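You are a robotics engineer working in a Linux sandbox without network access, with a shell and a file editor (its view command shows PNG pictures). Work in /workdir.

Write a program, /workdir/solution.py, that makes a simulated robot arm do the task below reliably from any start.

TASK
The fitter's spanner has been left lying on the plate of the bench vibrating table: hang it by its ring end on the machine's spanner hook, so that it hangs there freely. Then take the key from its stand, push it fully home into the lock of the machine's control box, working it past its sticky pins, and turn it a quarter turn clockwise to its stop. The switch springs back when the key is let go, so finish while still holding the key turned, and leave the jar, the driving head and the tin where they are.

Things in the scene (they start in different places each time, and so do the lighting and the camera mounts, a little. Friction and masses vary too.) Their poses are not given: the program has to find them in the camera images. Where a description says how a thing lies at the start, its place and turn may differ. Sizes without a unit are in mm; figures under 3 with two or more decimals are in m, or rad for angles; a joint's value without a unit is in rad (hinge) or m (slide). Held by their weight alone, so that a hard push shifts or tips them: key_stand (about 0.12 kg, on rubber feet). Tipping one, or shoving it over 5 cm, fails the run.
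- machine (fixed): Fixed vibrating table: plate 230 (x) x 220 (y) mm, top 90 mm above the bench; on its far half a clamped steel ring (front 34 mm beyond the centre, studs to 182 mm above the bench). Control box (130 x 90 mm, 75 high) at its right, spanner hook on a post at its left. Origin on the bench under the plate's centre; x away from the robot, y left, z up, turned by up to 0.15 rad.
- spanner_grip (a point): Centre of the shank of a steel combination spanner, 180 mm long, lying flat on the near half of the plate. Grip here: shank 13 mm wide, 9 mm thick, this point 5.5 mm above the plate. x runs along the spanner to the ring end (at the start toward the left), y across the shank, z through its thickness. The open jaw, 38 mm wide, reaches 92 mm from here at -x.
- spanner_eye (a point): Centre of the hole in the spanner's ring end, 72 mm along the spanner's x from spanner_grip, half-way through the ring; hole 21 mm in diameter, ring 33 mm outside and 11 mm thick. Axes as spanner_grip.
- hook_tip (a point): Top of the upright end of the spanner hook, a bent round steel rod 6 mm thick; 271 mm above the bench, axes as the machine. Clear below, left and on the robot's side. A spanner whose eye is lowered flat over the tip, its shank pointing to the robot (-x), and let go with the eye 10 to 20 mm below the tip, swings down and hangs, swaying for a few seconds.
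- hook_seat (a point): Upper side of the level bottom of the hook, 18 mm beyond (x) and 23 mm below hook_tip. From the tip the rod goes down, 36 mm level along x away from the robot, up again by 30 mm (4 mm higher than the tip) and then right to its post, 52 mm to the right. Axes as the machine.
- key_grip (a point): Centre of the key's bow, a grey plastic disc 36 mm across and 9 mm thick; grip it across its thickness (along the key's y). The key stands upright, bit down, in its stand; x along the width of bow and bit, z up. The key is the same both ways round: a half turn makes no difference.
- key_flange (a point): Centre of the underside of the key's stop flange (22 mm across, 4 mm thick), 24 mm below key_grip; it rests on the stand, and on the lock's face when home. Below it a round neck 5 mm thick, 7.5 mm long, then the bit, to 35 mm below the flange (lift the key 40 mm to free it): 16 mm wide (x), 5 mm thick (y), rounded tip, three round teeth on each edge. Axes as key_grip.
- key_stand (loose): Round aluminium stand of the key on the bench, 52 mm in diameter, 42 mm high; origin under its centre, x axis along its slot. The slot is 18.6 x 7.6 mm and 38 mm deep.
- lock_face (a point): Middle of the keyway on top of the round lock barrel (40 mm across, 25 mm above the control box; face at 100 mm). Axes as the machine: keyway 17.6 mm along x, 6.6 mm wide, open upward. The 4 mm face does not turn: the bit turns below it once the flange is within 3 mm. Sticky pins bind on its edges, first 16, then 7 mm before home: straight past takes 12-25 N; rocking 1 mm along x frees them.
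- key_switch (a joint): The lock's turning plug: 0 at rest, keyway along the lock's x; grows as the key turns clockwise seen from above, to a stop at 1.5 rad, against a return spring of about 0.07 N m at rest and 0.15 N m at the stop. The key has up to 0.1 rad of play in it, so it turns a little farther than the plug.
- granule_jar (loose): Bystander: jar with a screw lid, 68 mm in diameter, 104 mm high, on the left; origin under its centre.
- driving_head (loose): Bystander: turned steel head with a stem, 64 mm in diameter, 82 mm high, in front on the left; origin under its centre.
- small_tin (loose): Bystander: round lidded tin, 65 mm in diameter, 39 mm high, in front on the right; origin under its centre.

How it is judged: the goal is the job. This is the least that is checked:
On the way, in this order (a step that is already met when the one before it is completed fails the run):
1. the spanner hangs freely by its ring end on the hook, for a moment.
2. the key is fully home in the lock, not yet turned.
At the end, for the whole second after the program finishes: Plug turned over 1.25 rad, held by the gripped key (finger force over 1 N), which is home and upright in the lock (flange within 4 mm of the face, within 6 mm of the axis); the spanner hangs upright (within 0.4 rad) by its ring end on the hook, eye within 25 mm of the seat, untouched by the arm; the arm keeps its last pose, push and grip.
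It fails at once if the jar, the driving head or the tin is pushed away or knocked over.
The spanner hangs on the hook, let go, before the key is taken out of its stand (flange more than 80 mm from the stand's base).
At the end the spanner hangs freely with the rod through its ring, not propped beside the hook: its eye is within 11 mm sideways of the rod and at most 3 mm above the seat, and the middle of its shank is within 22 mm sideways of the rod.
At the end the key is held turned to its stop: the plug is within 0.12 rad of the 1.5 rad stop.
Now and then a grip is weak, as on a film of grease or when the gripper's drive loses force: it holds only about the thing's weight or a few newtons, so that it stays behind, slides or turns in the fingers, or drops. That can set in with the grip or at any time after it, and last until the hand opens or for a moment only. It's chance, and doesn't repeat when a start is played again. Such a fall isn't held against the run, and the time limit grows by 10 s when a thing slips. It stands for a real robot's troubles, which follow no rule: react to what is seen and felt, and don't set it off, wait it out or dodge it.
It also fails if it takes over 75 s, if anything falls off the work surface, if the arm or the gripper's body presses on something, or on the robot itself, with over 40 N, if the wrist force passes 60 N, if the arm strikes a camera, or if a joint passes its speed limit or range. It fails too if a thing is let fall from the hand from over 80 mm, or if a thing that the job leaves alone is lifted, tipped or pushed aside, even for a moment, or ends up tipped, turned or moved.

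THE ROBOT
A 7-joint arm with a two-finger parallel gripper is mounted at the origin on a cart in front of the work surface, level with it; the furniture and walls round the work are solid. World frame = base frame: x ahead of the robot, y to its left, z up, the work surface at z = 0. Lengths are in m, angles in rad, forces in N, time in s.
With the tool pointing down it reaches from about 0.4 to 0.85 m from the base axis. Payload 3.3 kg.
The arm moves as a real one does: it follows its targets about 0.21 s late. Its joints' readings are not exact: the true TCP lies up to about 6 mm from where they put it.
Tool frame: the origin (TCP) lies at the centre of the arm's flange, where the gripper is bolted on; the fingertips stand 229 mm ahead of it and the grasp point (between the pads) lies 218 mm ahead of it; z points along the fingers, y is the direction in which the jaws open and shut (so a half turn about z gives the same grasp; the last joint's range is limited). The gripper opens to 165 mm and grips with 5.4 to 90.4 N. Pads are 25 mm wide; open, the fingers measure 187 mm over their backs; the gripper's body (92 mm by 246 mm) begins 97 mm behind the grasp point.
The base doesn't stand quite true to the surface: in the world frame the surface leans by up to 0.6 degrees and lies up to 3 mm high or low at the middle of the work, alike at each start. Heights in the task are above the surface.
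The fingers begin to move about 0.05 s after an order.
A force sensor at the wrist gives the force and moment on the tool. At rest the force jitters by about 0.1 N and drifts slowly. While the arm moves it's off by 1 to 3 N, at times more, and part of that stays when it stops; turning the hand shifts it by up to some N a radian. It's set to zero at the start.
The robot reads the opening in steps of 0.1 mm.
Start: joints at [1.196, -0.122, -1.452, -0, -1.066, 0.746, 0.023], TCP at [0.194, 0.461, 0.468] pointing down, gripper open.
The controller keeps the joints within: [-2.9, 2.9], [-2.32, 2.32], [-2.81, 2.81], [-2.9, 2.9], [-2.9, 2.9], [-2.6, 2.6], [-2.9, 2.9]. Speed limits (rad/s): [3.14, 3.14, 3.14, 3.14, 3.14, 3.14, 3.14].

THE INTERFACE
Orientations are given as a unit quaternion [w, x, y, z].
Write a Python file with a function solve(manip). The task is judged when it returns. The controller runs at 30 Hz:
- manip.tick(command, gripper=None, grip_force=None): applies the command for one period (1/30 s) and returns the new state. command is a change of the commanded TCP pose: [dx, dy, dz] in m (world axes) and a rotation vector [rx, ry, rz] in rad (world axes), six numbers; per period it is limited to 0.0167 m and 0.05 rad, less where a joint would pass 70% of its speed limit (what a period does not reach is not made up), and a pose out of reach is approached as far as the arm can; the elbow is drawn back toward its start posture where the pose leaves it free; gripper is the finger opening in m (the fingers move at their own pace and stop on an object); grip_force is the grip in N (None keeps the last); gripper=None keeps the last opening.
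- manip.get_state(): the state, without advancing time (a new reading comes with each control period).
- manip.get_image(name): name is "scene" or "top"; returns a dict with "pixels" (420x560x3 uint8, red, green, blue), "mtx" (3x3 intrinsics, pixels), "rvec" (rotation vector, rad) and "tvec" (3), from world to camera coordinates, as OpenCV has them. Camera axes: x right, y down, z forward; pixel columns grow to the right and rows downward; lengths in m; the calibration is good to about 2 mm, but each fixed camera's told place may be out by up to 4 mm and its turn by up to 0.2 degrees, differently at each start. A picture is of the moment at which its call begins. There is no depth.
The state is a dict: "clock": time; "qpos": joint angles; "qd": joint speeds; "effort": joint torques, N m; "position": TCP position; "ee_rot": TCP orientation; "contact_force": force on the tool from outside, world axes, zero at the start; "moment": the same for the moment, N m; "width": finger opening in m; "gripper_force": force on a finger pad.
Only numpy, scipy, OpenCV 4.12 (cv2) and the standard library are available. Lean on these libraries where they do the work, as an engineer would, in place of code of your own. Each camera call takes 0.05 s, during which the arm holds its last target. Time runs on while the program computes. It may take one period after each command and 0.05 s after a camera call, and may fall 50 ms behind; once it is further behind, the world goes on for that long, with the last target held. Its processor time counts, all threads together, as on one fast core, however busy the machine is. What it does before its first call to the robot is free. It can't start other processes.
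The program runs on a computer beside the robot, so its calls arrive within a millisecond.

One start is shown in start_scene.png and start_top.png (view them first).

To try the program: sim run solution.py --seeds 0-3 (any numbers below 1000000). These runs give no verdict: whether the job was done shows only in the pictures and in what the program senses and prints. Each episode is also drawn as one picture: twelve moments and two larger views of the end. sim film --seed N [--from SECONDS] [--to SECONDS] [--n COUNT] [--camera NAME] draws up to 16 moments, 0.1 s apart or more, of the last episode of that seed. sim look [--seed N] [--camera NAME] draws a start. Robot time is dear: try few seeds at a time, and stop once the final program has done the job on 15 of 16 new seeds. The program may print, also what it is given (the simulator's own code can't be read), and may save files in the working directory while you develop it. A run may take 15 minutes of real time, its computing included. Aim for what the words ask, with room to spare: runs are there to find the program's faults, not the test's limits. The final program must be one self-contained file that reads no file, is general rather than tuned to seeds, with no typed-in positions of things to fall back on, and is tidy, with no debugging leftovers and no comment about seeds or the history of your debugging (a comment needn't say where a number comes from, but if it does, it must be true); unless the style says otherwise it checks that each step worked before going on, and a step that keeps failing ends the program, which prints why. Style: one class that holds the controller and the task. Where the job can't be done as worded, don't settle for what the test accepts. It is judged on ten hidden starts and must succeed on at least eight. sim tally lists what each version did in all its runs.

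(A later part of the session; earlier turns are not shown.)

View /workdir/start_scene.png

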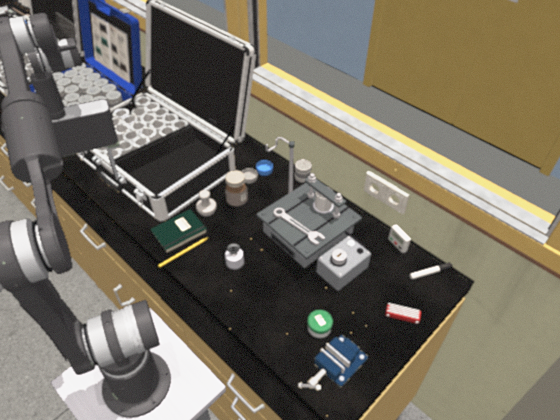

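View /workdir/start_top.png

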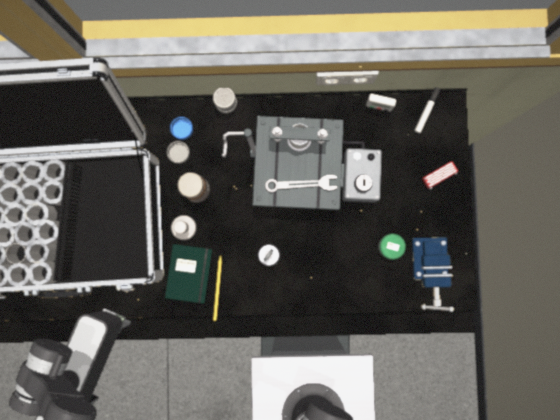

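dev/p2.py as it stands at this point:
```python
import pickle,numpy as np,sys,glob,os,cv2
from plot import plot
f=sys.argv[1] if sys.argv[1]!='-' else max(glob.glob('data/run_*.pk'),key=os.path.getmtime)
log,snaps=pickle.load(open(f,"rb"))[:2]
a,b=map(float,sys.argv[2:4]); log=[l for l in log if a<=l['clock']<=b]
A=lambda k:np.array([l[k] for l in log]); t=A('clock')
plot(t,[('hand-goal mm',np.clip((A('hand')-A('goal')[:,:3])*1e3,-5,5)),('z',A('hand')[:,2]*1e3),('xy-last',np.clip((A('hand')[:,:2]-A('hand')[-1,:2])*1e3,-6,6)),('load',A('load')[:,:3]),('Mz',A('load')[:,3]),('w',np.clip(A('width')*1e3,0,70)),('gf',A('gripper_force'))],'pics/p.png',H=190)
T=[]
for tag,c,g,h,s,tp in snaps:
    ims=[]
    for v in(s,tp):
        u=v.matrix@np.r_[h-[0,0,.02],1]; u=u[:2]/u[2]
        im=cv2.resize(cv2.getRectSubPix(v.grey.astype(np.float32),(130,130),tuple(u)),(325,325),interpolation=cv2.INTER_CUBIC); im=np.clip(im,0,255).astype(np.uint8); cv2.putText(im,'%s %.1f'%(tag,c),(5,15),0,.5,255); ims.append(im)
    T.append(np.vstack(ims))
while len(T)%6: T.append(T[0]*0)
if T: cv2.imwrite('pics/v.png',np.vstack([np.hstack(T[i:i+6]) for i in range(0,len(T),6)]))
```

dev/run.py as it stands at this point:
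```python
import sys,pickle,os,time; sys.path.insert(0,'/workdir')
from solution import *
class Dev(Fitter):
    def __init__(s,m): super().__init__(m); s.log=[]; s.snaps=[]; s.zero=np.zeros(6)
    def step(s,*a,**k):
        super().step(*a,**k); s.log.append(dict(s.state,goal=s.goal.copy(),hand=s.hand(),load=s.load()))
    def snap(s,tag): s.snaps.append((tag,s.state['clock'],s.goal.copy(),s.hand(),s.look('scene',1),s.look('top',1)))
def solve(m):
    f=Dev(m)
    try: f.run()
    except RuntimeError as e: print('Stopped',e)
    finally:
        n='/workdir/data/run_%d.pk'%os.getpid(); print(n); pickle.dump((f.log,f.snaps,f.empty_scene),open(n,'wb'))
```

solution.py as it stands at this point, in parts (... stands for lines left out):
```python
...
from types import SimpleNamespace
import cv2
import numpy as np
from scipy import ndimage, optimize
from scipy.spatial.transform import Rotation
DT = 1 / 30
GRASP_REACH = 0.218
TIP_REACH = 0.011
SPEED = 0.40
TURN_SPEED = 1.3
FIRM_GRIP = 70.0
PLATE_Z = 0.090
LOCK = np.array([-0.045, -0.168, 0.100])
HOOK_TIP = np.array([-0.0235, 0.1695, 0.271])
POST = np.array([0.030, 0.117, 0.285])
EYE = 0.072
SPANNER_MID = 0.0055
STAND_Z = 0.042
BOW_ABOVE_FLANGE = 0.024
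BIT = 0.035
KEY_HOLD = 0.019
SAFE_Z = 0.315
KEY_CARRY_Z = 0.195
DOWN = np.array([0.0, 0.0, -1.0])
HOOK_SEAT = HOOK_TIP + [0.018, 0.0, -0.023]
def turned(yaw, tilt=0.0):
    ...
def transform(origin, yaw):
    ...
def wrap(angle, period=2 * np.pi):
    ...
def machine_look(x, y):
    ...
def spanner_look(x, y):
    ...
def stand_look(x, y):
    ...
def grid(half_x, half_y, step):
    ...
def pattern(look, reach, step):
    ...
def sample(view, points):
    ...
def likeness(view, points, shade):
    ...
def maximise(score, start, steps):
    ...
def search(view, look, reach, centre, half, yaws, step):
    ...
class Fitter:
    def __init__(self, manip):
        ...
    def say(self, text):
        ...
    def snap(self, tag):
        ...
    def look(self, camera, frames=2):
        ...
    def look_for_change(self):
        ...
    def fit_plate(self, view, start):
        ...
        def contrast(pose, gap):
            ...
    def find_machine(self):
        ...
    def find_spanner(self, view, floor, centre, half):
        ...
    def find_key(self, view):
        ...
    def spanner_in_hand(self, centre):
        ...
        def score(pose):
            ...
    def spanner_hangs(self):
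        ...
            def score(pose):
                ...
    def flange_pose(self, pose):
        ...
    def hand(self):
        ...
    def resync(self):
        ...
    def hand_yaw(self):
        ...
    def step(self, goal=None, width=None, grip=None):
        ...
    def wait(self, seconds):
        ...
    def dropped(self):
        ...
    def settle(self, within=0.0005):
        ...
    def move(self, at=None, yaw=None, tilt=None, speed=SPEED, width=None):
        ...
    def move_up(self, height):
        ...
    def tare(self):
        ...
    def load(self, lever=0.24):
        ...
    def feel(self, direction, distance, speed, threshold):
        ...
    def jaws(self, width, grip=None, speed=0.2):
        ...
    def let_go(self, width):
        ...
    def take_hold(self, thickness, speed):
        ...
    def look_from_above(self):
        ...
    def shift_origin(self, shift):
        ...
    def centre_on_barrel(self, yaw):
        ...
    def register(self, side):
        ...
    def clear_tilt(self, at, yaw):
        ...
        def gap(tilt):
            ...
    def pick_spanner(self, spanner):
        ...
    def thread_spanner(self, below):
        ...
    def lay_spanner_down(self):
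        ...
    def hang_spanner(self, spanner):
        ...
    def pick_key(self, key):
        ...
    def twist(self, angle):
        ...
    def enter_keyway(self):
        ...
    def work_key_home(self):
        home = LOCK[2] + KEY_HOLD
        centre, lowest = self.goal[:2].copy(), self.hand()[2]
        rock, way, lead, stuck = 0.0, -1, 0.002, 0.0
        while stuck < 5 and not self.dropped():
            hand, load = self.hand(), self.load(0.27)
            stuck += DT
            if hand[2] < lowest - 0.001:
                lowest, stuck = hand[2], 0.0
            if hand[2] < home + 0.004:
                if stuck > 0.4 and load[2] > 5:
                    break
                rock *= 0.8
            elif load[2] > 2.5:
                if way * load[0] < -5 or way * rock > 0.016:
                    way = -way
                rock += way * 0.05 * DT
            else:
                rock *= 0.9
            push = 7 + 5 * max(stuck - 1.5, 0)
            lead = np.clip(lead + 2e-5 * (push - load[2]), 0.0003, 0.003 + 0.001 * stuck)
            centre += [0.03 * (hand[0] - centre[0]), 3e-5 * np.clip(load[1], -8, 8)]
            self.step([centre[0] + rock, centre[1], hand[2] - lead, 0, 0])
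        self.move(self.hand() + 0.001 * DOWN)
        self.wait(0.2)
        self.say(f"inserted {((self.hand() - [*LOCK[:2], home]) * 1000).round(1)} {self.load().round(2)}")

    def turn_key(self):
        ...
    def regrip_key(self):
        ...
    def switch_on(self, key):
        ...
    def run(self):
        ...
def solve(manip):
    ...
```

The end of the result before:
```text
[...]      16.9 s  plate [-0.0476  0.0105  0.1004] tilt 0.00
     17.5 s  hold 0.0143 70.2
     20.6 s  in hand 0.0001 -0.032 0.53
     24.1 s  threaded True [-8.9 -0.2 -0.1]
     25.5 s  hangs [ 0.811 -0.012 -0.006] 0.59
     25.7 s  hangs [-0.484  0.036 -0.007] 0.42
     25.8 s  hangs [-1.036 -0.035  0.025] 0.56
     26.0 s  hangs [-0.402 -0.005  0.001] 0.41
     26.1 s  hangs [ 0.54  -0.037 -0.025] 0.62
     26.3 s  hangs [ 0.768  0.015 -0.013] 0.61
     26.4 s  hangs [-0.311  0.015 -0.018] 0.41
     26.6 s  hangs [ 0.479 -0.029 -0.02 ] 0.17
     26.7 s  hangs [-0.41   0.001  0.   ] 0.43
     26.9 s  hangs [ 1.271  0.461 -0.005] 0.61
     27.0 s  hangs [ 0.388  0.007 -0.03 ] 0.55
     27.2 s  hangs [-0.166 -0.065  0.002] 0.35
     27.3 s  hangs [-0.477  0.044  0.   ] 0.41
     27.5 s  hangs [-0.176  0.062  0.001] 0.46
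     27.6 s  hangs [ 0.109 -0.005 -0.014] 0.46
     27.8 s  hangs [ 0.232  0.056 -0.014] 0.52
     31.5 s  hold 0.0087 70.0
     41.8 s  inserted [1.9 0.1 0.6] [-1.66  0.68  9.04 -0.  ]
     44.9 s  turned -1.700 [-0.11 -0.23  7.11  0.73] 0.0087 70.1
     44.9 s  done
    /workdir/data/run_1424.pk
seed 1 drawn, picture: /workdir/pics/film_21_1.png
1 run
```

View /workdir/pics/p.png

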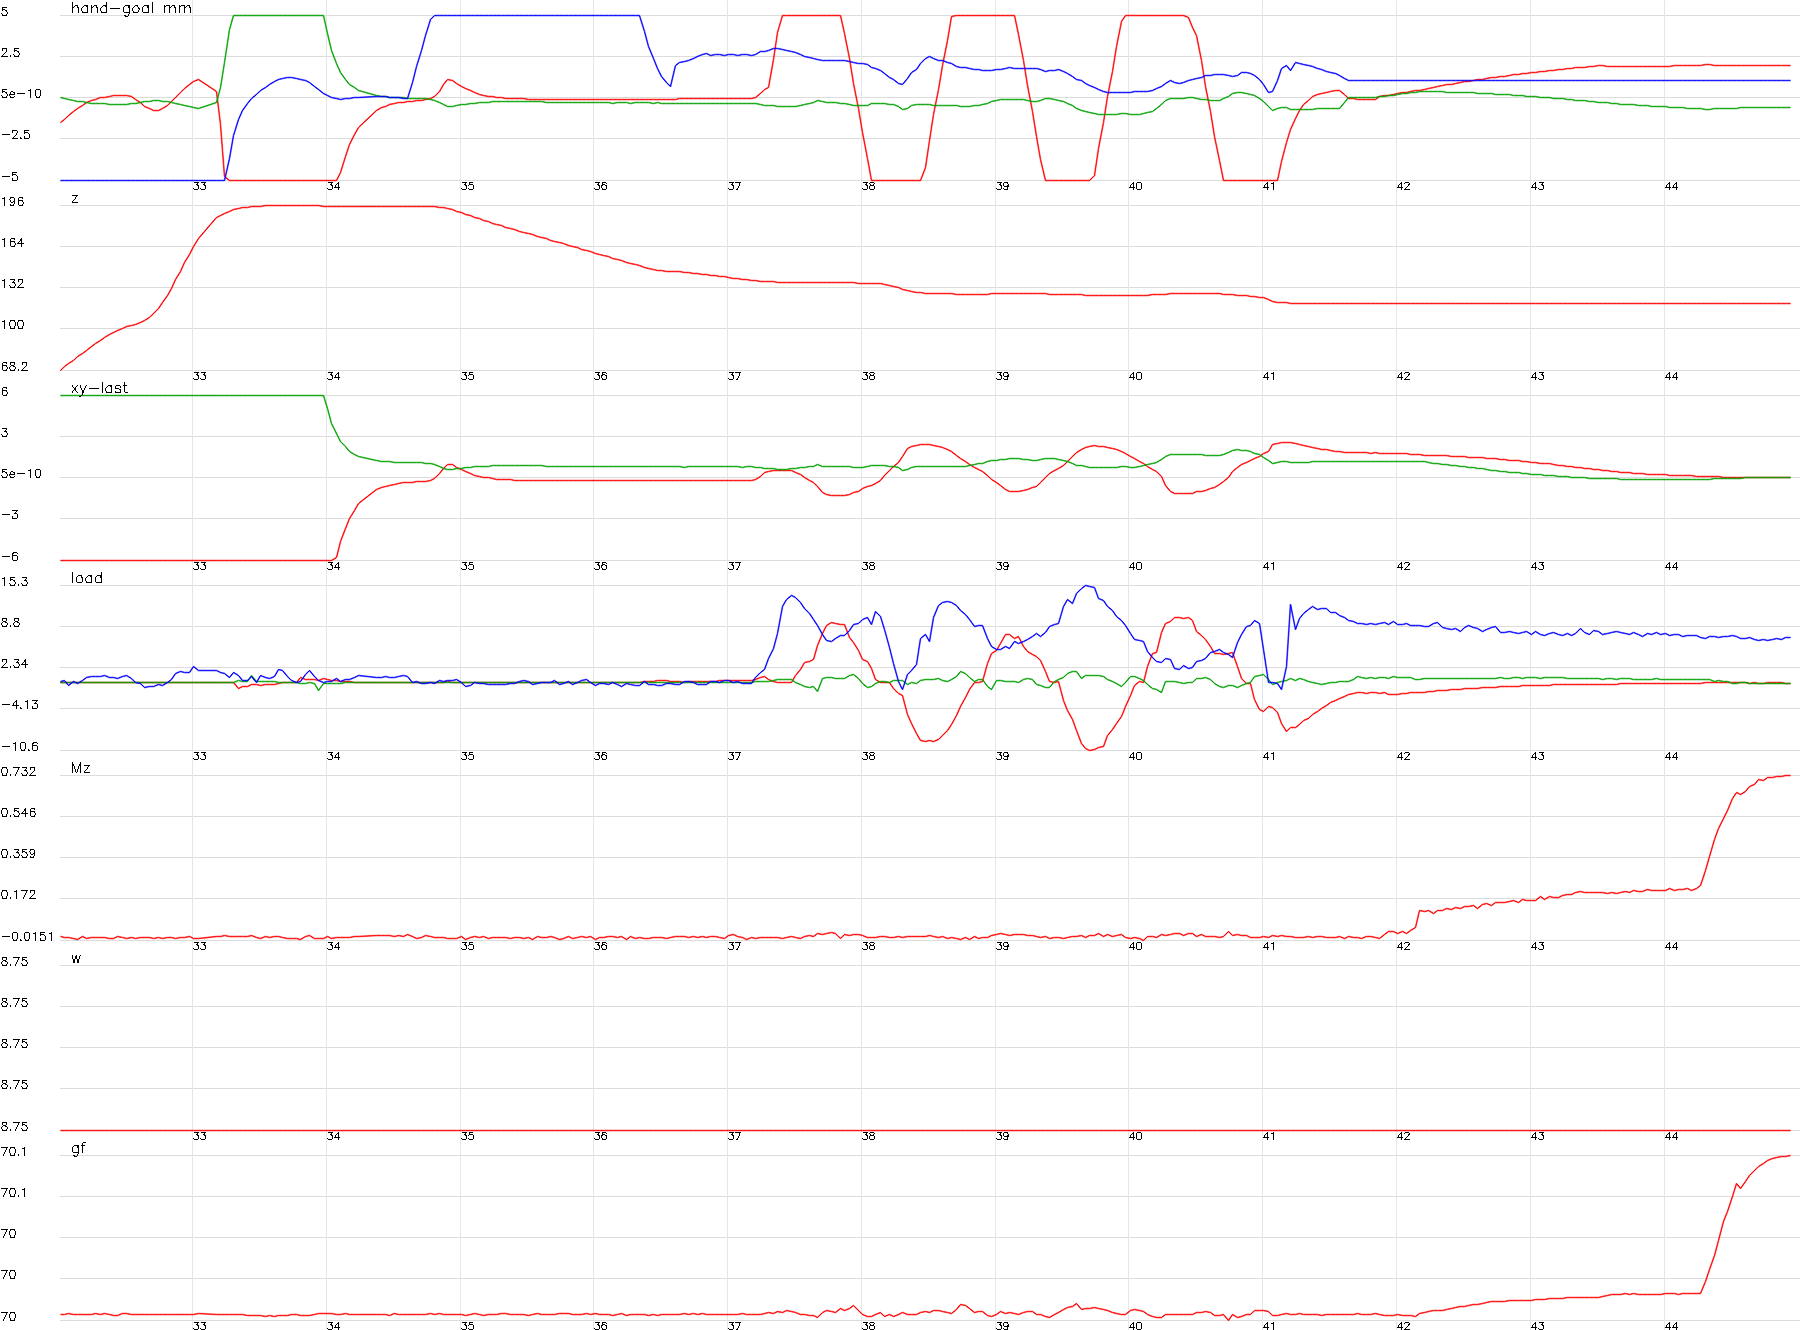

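```bash
cd /workdir; sed -i 's/if way \* load\[0\] < -5 or/if way * load[0] < -3.5 or/; s/rock += way \* 0.05 \* DT/rock += way * 0.04 * DT/' solution.py
cat > dev/run.py <<'E'
import sys,pickle,os,time; sys.path.insert(0,'/workdir')
from solution import *
class Rec:
    def __init__(s,m): s.m=m; s.shots=[]
    def get_state(s): return s.m.get_state()
    def tick(s,*a,**k): return s.m.tick(*a,**k)
    def get_image(s,c):
        t=s.m.get_state()['clock']; i=s.m.get_image(c); s.shots.append((c,t,i)); return i
class Dev(Fitter):
    def __init__(s,m): super().__init__(m); s.log=[]; s.snaps=[]
    def step(s,*a,**k):
        super().step(*a,**k); s.log.append(dict(s.state,goal=s.goal.copy(),hand=s.hand(),load=s.load(),yaw=s.hand_yaw()))
    def snap(s,tag): s.snaps.append((tag,s.state['clock'],s.goal.copy(),s.hand(),s.look('scene',1),s.look('top',1)))
def solve(m,cls=Dev,rec=Rec):
    r=rec(m); f=cls(r); r.f=f
    try: f.run()
    except RuntimeError as e: print('Stopped',e)
    finally:
        n='/workdir/data/run_%d.pk'%os.getpid(); print(n); pickle.dump((f.log,f.snaps,f.empty_scene,r.shots,f.machine_seen),open(n,'wb'))
E
sim run dev/run.py --seeds 4-9 > o.txt; grep -v -E "hangs|machine|barrel" o.txt; grep -E "hangs|^seed" o.txt | awk '{printf "%s ", $NF} /^seed/{print ""}'
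```

```text
seed 4: ran (49.32 s, 0.25 s of it while the program computed)
  peaks (forces smoothed over 0.04 s; joint_speed as a share of its limit): {'wrist_N': 19.98, 'joint_speed': 0.4}
  printed:
      0.0 s  spanner [-3.5000e-02 -5.0000e-04 -1.7301e+00] 0.89
      0.0 s  key [-0.1971 -0.0715] 18 0.91
     16.9 s  plate [-0.0347 -0.0008  0.1008] tilt 0.00
     17.6 s  hold 0.0144 69.9
     20.7 s  in hand -0.0003 -0.018 0.59
     24.3 s  threaded True [-9.2 -0.   0.5]
     31.7 s  hold 0.0087 70.0
     45.0 s  inserted [-1.8 -0.4 -2.2] [-1.62  0.28  8.67 -0.  ]
     48.0 s  turned -1.695 [ 0.59 -0.57  6.54  0.7 ] 0.0087 70.1
     48.0 s  done
    /workdir/data/run_1470.pk
seed 5: ran (46.25 s, 0.32 s of it while the program computed)
  peaks (forces smoothed over 0.04 s; joint_speed as a share of its limit): {'wrist_N': 13.98, 'joint_speed': 0.49}
  printed:
      0.0 s  spanner [-0.0635 -0.0038  1.2544] 0.90
      0.0 s  key [-0.1646  0.0342] -37 0.91
     16.9 s  plate [-0.0635 -0.004   0.1005] tilt 0.00
     17.6 s  hold 0.0144 70.3
     20.2 s  in hand 0.0012 0.004 0.43
     23.6 s  threaded True [-6.8 -0.   0.1]
     31.0 s  hold 0.0087 69.9
     41.8 s  inserted [ 2.4 -0.4  1. ] [-1.51 -0.31  8.58  0.  ]
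     44.9 s  turned -1.700 [ 0.12 -0.73  7.1   0.74] 0.0087 70.1
     44.9 s  done
    /workdir/data/run_1472.pk
seed 6: ran (47.41 s, 0.26 s of it while the program computed)
  peaks (forces smoothed over 0.04 s; joint_speed as a share of its limit): {'wrist_N': 13.85, 'joint_speed': 0.56}
  printed:
      0.0 s  spanner [-0.079   0.0107  1.4887] 0.91
      0.0 s  key [-0.221  -0.0737] 43 0.91
     17.1 s  plate [-0.079   0.0103  0.1001] tilt 0.00
     17.7 s  hold 0.0144 70.0
     20.6 s  in hand -0.0042 0.040 0.55
     24.2 s  threaded True [-11.3   0.5  -0. ]
     32.1 s  hold 0.0087 70.0
     42.9 s  inserted [ 1.7 -0.4  1.2] [ 0.07  0.18  9.2  -0.01]
     46.1 s  turned -1.714 [-0.22 -0.89  9.11  0.77] 0.0087 70.1
     46.1 s  done
    /workdir/data/run_1474.pk
seed 7: ran (45.73 s, 0.24 s of it while the program computed)
  peaks (forces smoothed over 0.04 s; joint_speed as a share of its limit): {'wrist_N': 13.79, 'joint_speed': 0.46}
  printed:
      0.0 s  spanner [-0.0599  0.0137  1.7969] 0.89
      0.0 s  key [-0.1572 -0.1326] -25 0.91
     16.9 s  plate [-0.0598  0.0136  0.1004] tilt 0.00
     17.5 s  hold 0.0143 70.1
     20.7 s  in hand 0.0031 0.075 0.74
     23.6 s  threaded True [-4.9  0.   0.3]
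     31.3 s  hold 0.0087 70.0
     41.3 s  inserted [-0.8  0.2  0.6] [-0.72 -0.41  9.13  0.  ]
     44.4 s  turned -1.709 [-0.04 -0.57  8.13  0.76] 0.0087 70.1
     44.4 s  done
    /workdir/data/run_1476.pk
seed 8: stopped at 75.00 s: out of time (75.0 s, 1.9 s of it while the program computed)
  peaks (forces smoothed over 0.04 s; joint_speed as a share of its limit): {'wrist_N': 28.81, 'joint_speed': 0.61}
  printed:
      0.0 s  spanner [-0.0499 -0.0033  1.4839] 0.89
      0.0 s  key [-0.2184  0.054 ] -19 0.90
     16.8 s  plate [-0.0499 -0.0036  0.1005] tilt 0.00
     17.4 s  hold 0.0143 70.0
     20.3 s  in hand -0.0055 1.105 0.43
     20.3 s  the spanner missed the hook: laying it down to grip it afresh
     26.4 s  looking for the spanner again
     30.1 s  spanner [-5.3200e-02 -7.0000e-04  1.5587e+00] 0.89
     30.1 s  spanner [-4.0900e-02 -2.0000e-04  1.5588e+00] 0.79
     35.5 s  plate [-0.0532 -0.001   0.1004] tilt 0.00
     36.1 s  hold 0.0143 70.0
     39.1 s  in hand -0.0058 1.102 0.41
     39.1 s  the spanner missed the hook: laying it down to grip it afresh
     45.2 s  looking for the spanner again
     48.9 s  spanner [-5.310e-02 -4.000e-04  1.559e+00] 0.90
     48.9 s  spanner [-4.0900e-02  2.0000e-04  1.5593e+00] 0.79
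     54.3 s  plate [-0.0532 -0.0007  0.1004] tilt 0.00
     54.9 s  hold 0.0143 70.0
     57.9 s  in hand -0.0053 1.101 0.42
     57.9 s  the spanner missed the hook: laying it down to grip it afresh
     64.0 s  looking for the spanner again
     67.7 s  spanner [-5.3200e-02 -4.0000e-04  1.5591e+00] 0.89
     67.7 s  spanner [-4.1000e-02  2.0000e-04  1.5592e+00] 0.79
     73.1 s  plate [-0.0532 -0.0007  0.1004] tilt 0.00
     73.7 s  hold 0.0143 70.0
    /workdir/data/run_1512.pk
seed 9: ran (47.62 s, 0.18 s of it while the program computed)
  peaks (forces smoothed over 0.04 s; joint_speed as a share of its limit): {'wrist_N': 12.96, 'joint_speed': 0.46}
  printed:
      0.0 s  spanner [-0.0658  0.008   1.8542] 0.90
      0.0 s  key [-0.1736 -0.0526] -57 0.91
     17.2 s  plate [-0.0658  0.0076  0.1001] tilt 0.00
     17.9 s  hold 0.0144 70.3
     21.1 s  in hand 0.0013 0.043 0.64
     24.6 s  threaded True [-8.8 -0.2 -0.1]
     32.6 s  hold 0.0087 70.0
     43.2 s  inserted [-1.3  0.9  0.8] [1.67 0.67 9.72 0.02]
     46.3 s  turned -1.704 [ 0.15 -0.38  7.46  0.7 ] 0.0087 70.1
     46.3 s  done
    /workdir/data/run_1520.pk
seed 4 drawn, picture: /workdir/pics/film_27_4.png
seed 5 drawn, picture: /workdir/pics/film_27_5.png
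seed 6 drawn, picture: /workdir/pics/film_27_6.png
seed 7 drawn, picture: /workdir/pics/film_27_7.png
seed 8 drawn, picture: /workdir/pics/film_27_8.png
seed 9 drawn, picture: /workdir/pics/film_27_9.png
6 run
computed) 
0.67 0.28 0.25 0.59 0.62 0.65 0.13 0.32 0.65 0.54 0.65 0.38 0.53 0.63 0.58 computed) 
0.54 0.18 0.32 0.51 0.49 0.54 0.26 0.25 0.49 0.57 0.39 0.52 0.55 0.37 0.53 0.41 0.54 computed) 
0.49 0.28 0.17 0.49 0.50 0.50 0.46 0.19 0.50 0.48 0.49 0.46 0.26 0.59 0.57 0.57 0.46 0.53 computed) 
0.47 0.15 0.19 0.45 0.53 0.50 0.28 0.26 0.39 0.53 0.52 0.50 0.35 0.48 0.47 0.45 computed) 
computed) 
0.60 0.38 0.31 0.38 0.56 0.62 0.60 0.30 0.37 0.64 0.60 0.62 0.30 0.60 0.64 0.60 0.61 0.61 0.66 /workdir/pics/film_27_4.png 
/workdir/pics/film_27_5.png 
/workdir/pics/film_27_6.png 
/workdir/pics/film_27_7.png 
/workdir/pics/film_27_8.png 
/workdir/pics/film_27_9.png
```

```bash
cd /workdir; cat > dev/v3.py <<'E'
import pickle,numpy as np,cv2,sys
T=[]
for n in sys.argv[1:]:
    log,snaps,bg,shots,seen=pickle.load(open(f'data/run_{n}.pk','rb'))
    row=[]
    for tag in('hover','hang','keyup','overlock'):
        sn=[s for s in snaps if s[0]==tag]
        if not sn: row+= [np.zeros((300,300))]*(2 if tag[0]=='h' else 1); continue
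        _,c,g,h,v,tp=sn[0]
        u=v.matrix@np.r_[h-[0,0,.03] if tag!='hang' else [-.005,.17,.18],1]; u=u[:2]/u[2]
        for im in(v.grey,abs(v.grey-bg)*3)[:2 if tag[0]=='h' else 1]:
            k=100 if tag[0]=='h' else 60
            row.append(cv2.resize(cv2.getRectSubPix(im.astype(np.float32),(k,k),tuple(u)),(300,300),interpolation=cv2.INTER_CUBIC))
    T.append(np.hstack(row))
cv2.imwrite('pics/v.png',np.clip(np.vstack(T),0,255).astype(np.uint8))
E
python3 dev/v3.py 1470 1472 1474 1476 1512 1520; cp pics/v.png pics/v3.png; python3 dev/p2.py data/run_1470.pk 30 99
```

View /workdir/pics/v3.png

View /workdir/pics/p.png

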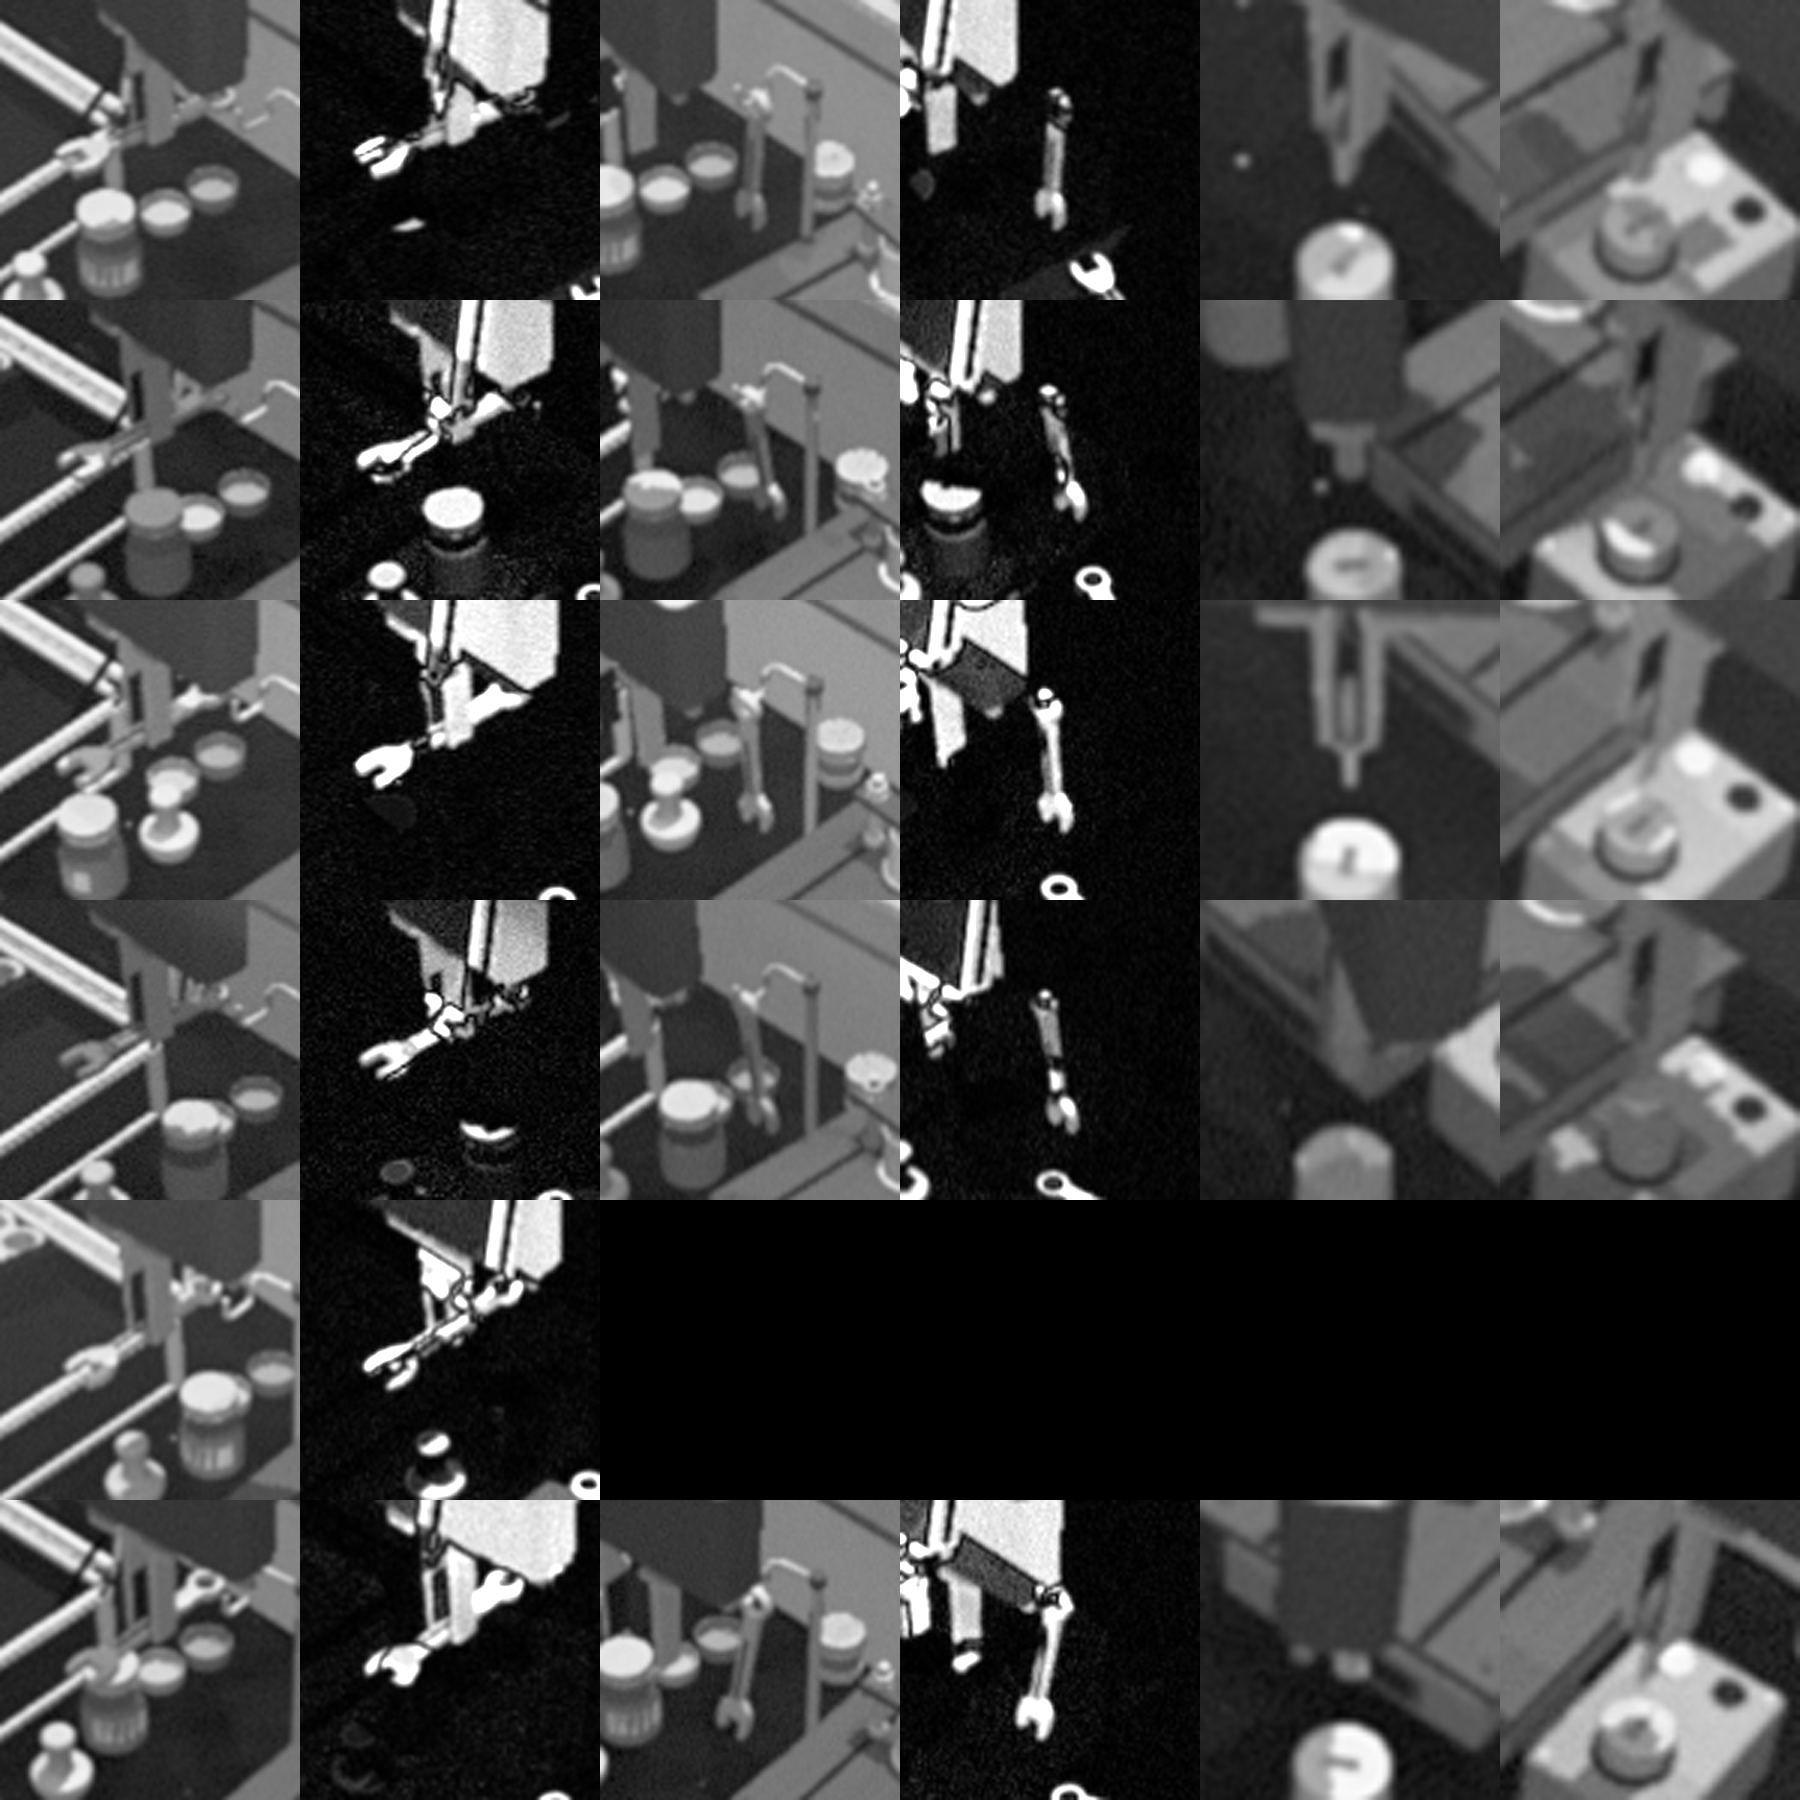

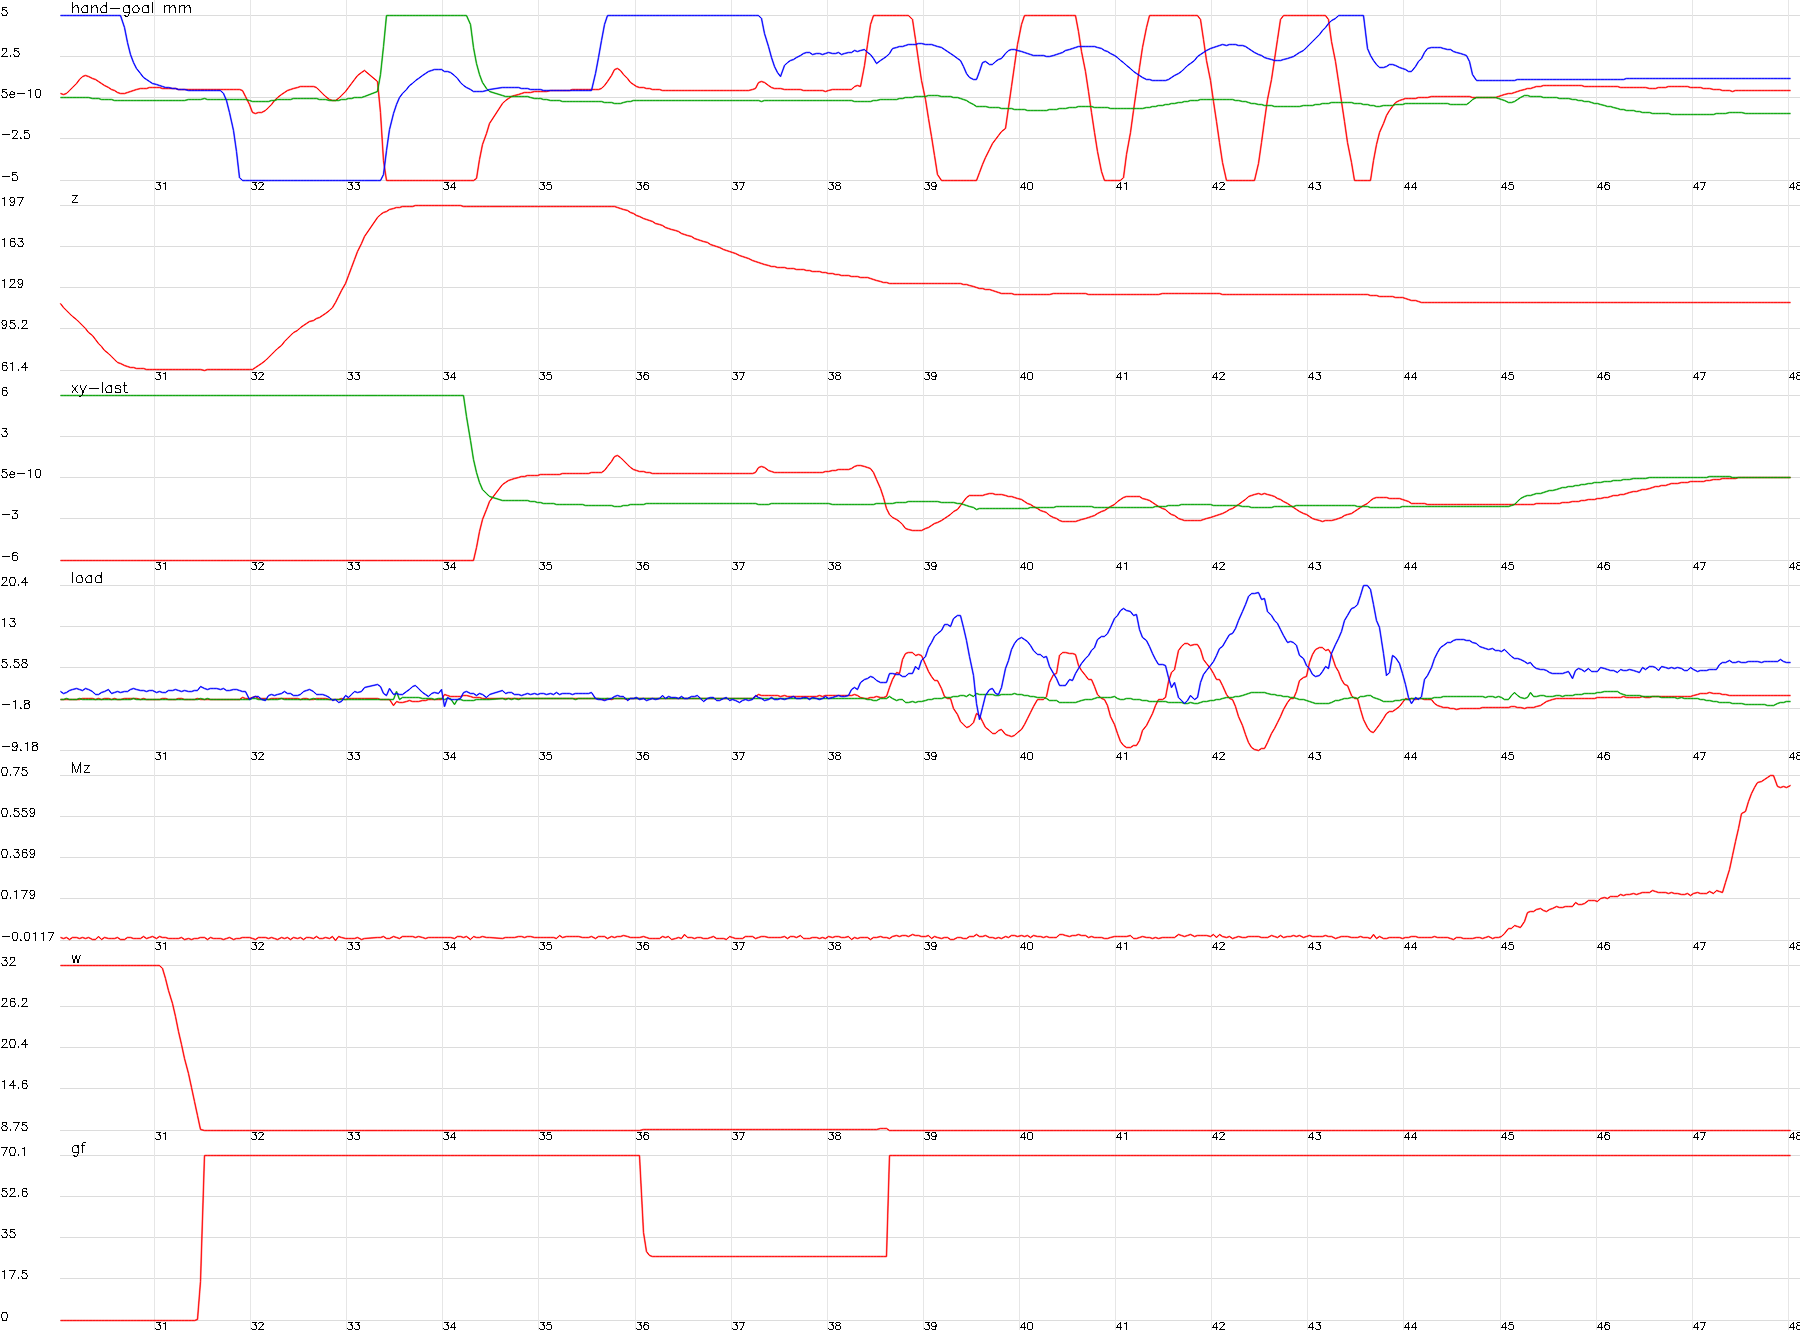

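```bash
cd /workdir; cat > dev/sil.py <<'E'
import sys; sys.path.insert(0,'/workdir')
from solution import *
import pickle,glob
def outline(x,y):
    gap=np.minimum(np.hypot(np.maximum(abs(x)-.07,0),y)-.010,np.hypot(x+.073,y)-.021)
    return np.where(gap<.012,gap<0,np.nan)
pts,sh=pattern(outline,.11,.002)
for n in (1470,1472,1474,1476,1512,1520):
    log,snaps,bg,shots,seen=pickle.load(open(f'data/run_{n}.pk','rb'))
    sc=[(t,i) for c,t,i in shots if c=='scene']; B=np.mean([i['pixels'] for t,i in sc[:3]],0)
    def ch(t):
        k=np.argmin([abs(a-t) for a,_ in sc]); d=np.abs(sc[k][1]['pixels']-B).mean(2)
        return SimpleNamespace(grey=np.clip(d,6,25),matrix=snaps[0][4].matrix)
    _,c,g,h,v,tp=snaps[0]; v=ch(c); m=pts[:,0]<-.03
    f=lambda p:likeness(v,(pts[m]+[p[0],0,0])@turned(0,p[1]).T+h-[0,0,.0063],sh[m])
    loc=maximise(f,[0,0],[.003,.04]); far=max((f((s,p)),s,p) for s in np.arange(-.03,.031,.005) for p in np.arange(-1.3,1.31,.065) if abs(p)>.3)
    print(n,'nom %.2f'%f([0,0]),'loc',loc[0].round(4),'%.2f'%loc[1],'far',np.round(far,2))
    m=pts[:,0]<.04; P=pts[m]-[EYE+.007,0,0]
    def hang(v):
        f=lambda p:likeness(v,P@turned(0,p[0]-np.pi/2).T+HOOK_SEAT+[p[1],p[2],0],sh[m])
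        st=max(((s,a,0) for s in np.arange(-1.2,1.21,.05) for a in(-.015,-.005,.005)),key=f)
        return '%.2f/%.2f'%(st[0],f(st))
    th=[s[1] for s in snaps if s[0]=='hang']
    if th: print('   ',*[hang(ch(t)) for t,_ in sc if 22<t<th[0]+.01])
    print('    other',*[s[0]+' '+hang(ch(s[1])) for s in snaps if s[0]!='hang'])
    L=[(round(l['clock'],1),round(l['gripper_force'])) for l in log if l['clock']>17.8 and l['width']<.0145 and 3<l['gripper_force']<60]; print('    weak',len(L))
    t=[l for l in log if l['clock']>40]; print('    onset',[round(next((l['yaw'] for l in t if l['load'][3]>k),9),3) for k in(.07,.27,.5)])
E
python3 dev/sil.py
```

```text
1470 nom 0.62 loc [-0.0003  0.0118] 0.62 far [ 0.37 -0.03 -1.04]
    0.15/0.66 -0.90/0.26 -0.50/0.22 0.35/0.66 0.75/0.69 0.20/0.67 -0.25/0.20 -0.40/0.31 0.20/0.66 0.45/0.68 0.00/0.63 -0.30/0.52 -0.15/0.51 0.15/0.63 0.10/0.59
    other hover 1.20/0.20 keyup -0.95/0.25 overlock -0.05/0.60
    weak 78
    onset [np.float64(-0.103), np.float64(-1.638), np.float64(-1.661)]
1472 nom 0.43 loc [ 0.0024 -0.0075] 0.43 far [ 0.42 -0.02 -1.3 ]
    0.15/0.65 1.20/0.21 -0.85/0.31 0.15/0.64 0.65/0.57 0.15/0.65 1.20/0.22 1.20/0.21 0.05/0.63 0.30/0.61 0.00/0.62 -0.35/0.44 -0.30/0.52 0.05/0.63 0.05/0.70 -0.30/0.53 -0.25/0.48
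    other hover 1.20/0.21 keyup -0.10/0.36 overlock -0.10/0.60
    weak 1
    onset [np.float64(-0.127), np.float64(-1.636), np.float64(-1.667)]
1474 nom 0.61 loc [-0.0043  0.0768] 0.68 far [ 0.28 -0.01  1.17]
    0.90/0.61 -0.55/0.27 -1.00/0.35 -0.40/0.49 0.80/0.67 0.70/0.68 -0.25/0.43 -0.30/0.17 -0.25/0.49 0.45/0.68 0.35/0.66 -0.25/0.45 -0.40/0.35 -0.10/0.53 0.35/0.69 0.00/0.61 -0.25/0.43 -0.30/0.48
    other hover -0.25/0.19 keyup 0.10/0.25 overlock -0.10/0.59
    weak 1
    onset [np.float64(-0.127), np.float64(-1.659), np.float64(-1.688)]
1476 nom 0.58 loc [0.0027 0.0688] 0.68 far [0.33 0.03 0.32]
    0.55/0.58 -0.45/0.16 -0.25/0.17 -0.05/0.65 0.80/0.69 0.50/0.66 -0.45/0.37 -0.45/0.20 -0.10/0.64 0.50/0.71 0.20/0.62 -0.30/0.45 -0.40/0.33 -0.05/0.64 0.20/0.68 -0.10/0.60
    other hover 0.85/0.23 keyup -0.10/0.60 overlock -0.15/0.60
    weak 1
    onset [np.float64(-0.129), np.float64(-1.645), np.float64(-1.676)]
1512 nom 0.35 loc [0.0117 0.1396] 0.53 far [0.32 0.03 0.32]
    other hover 1.10/0.41 again -0.20/0.25 hover 1.10/0.42 again -0.85/0.18 hover 1.10/0.42 again -1.00/0.21
    weak 3
    onset [9, 9, 9]
1520 nom 0.50 loc [0.0102 0.1271] 0.67 far [ 0.38  0.03 -0.33]
    1.00/0.67 -0.45/0.44 0.05/0.17 -0.45/0.49 0.85/0.71 0.95/0.75 -0.20/0.56 0.25/0.18 -0.40/0.52 0.55/0.68 0.65/0.69 -0.10/0.58 -0.50/0.44 -0.25/0.54 0.35/0.66 0.20/0.66 -0.20/0.59 -0.20/0.58 0.10/0.66
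    other hover -0.50/0.23 keyup 0.00/0.64 overlock -0.05/0.64
    weak 1
    onset [np.float64(-0.13), np.float64(-1.647), np.float64(-1.67)]
```

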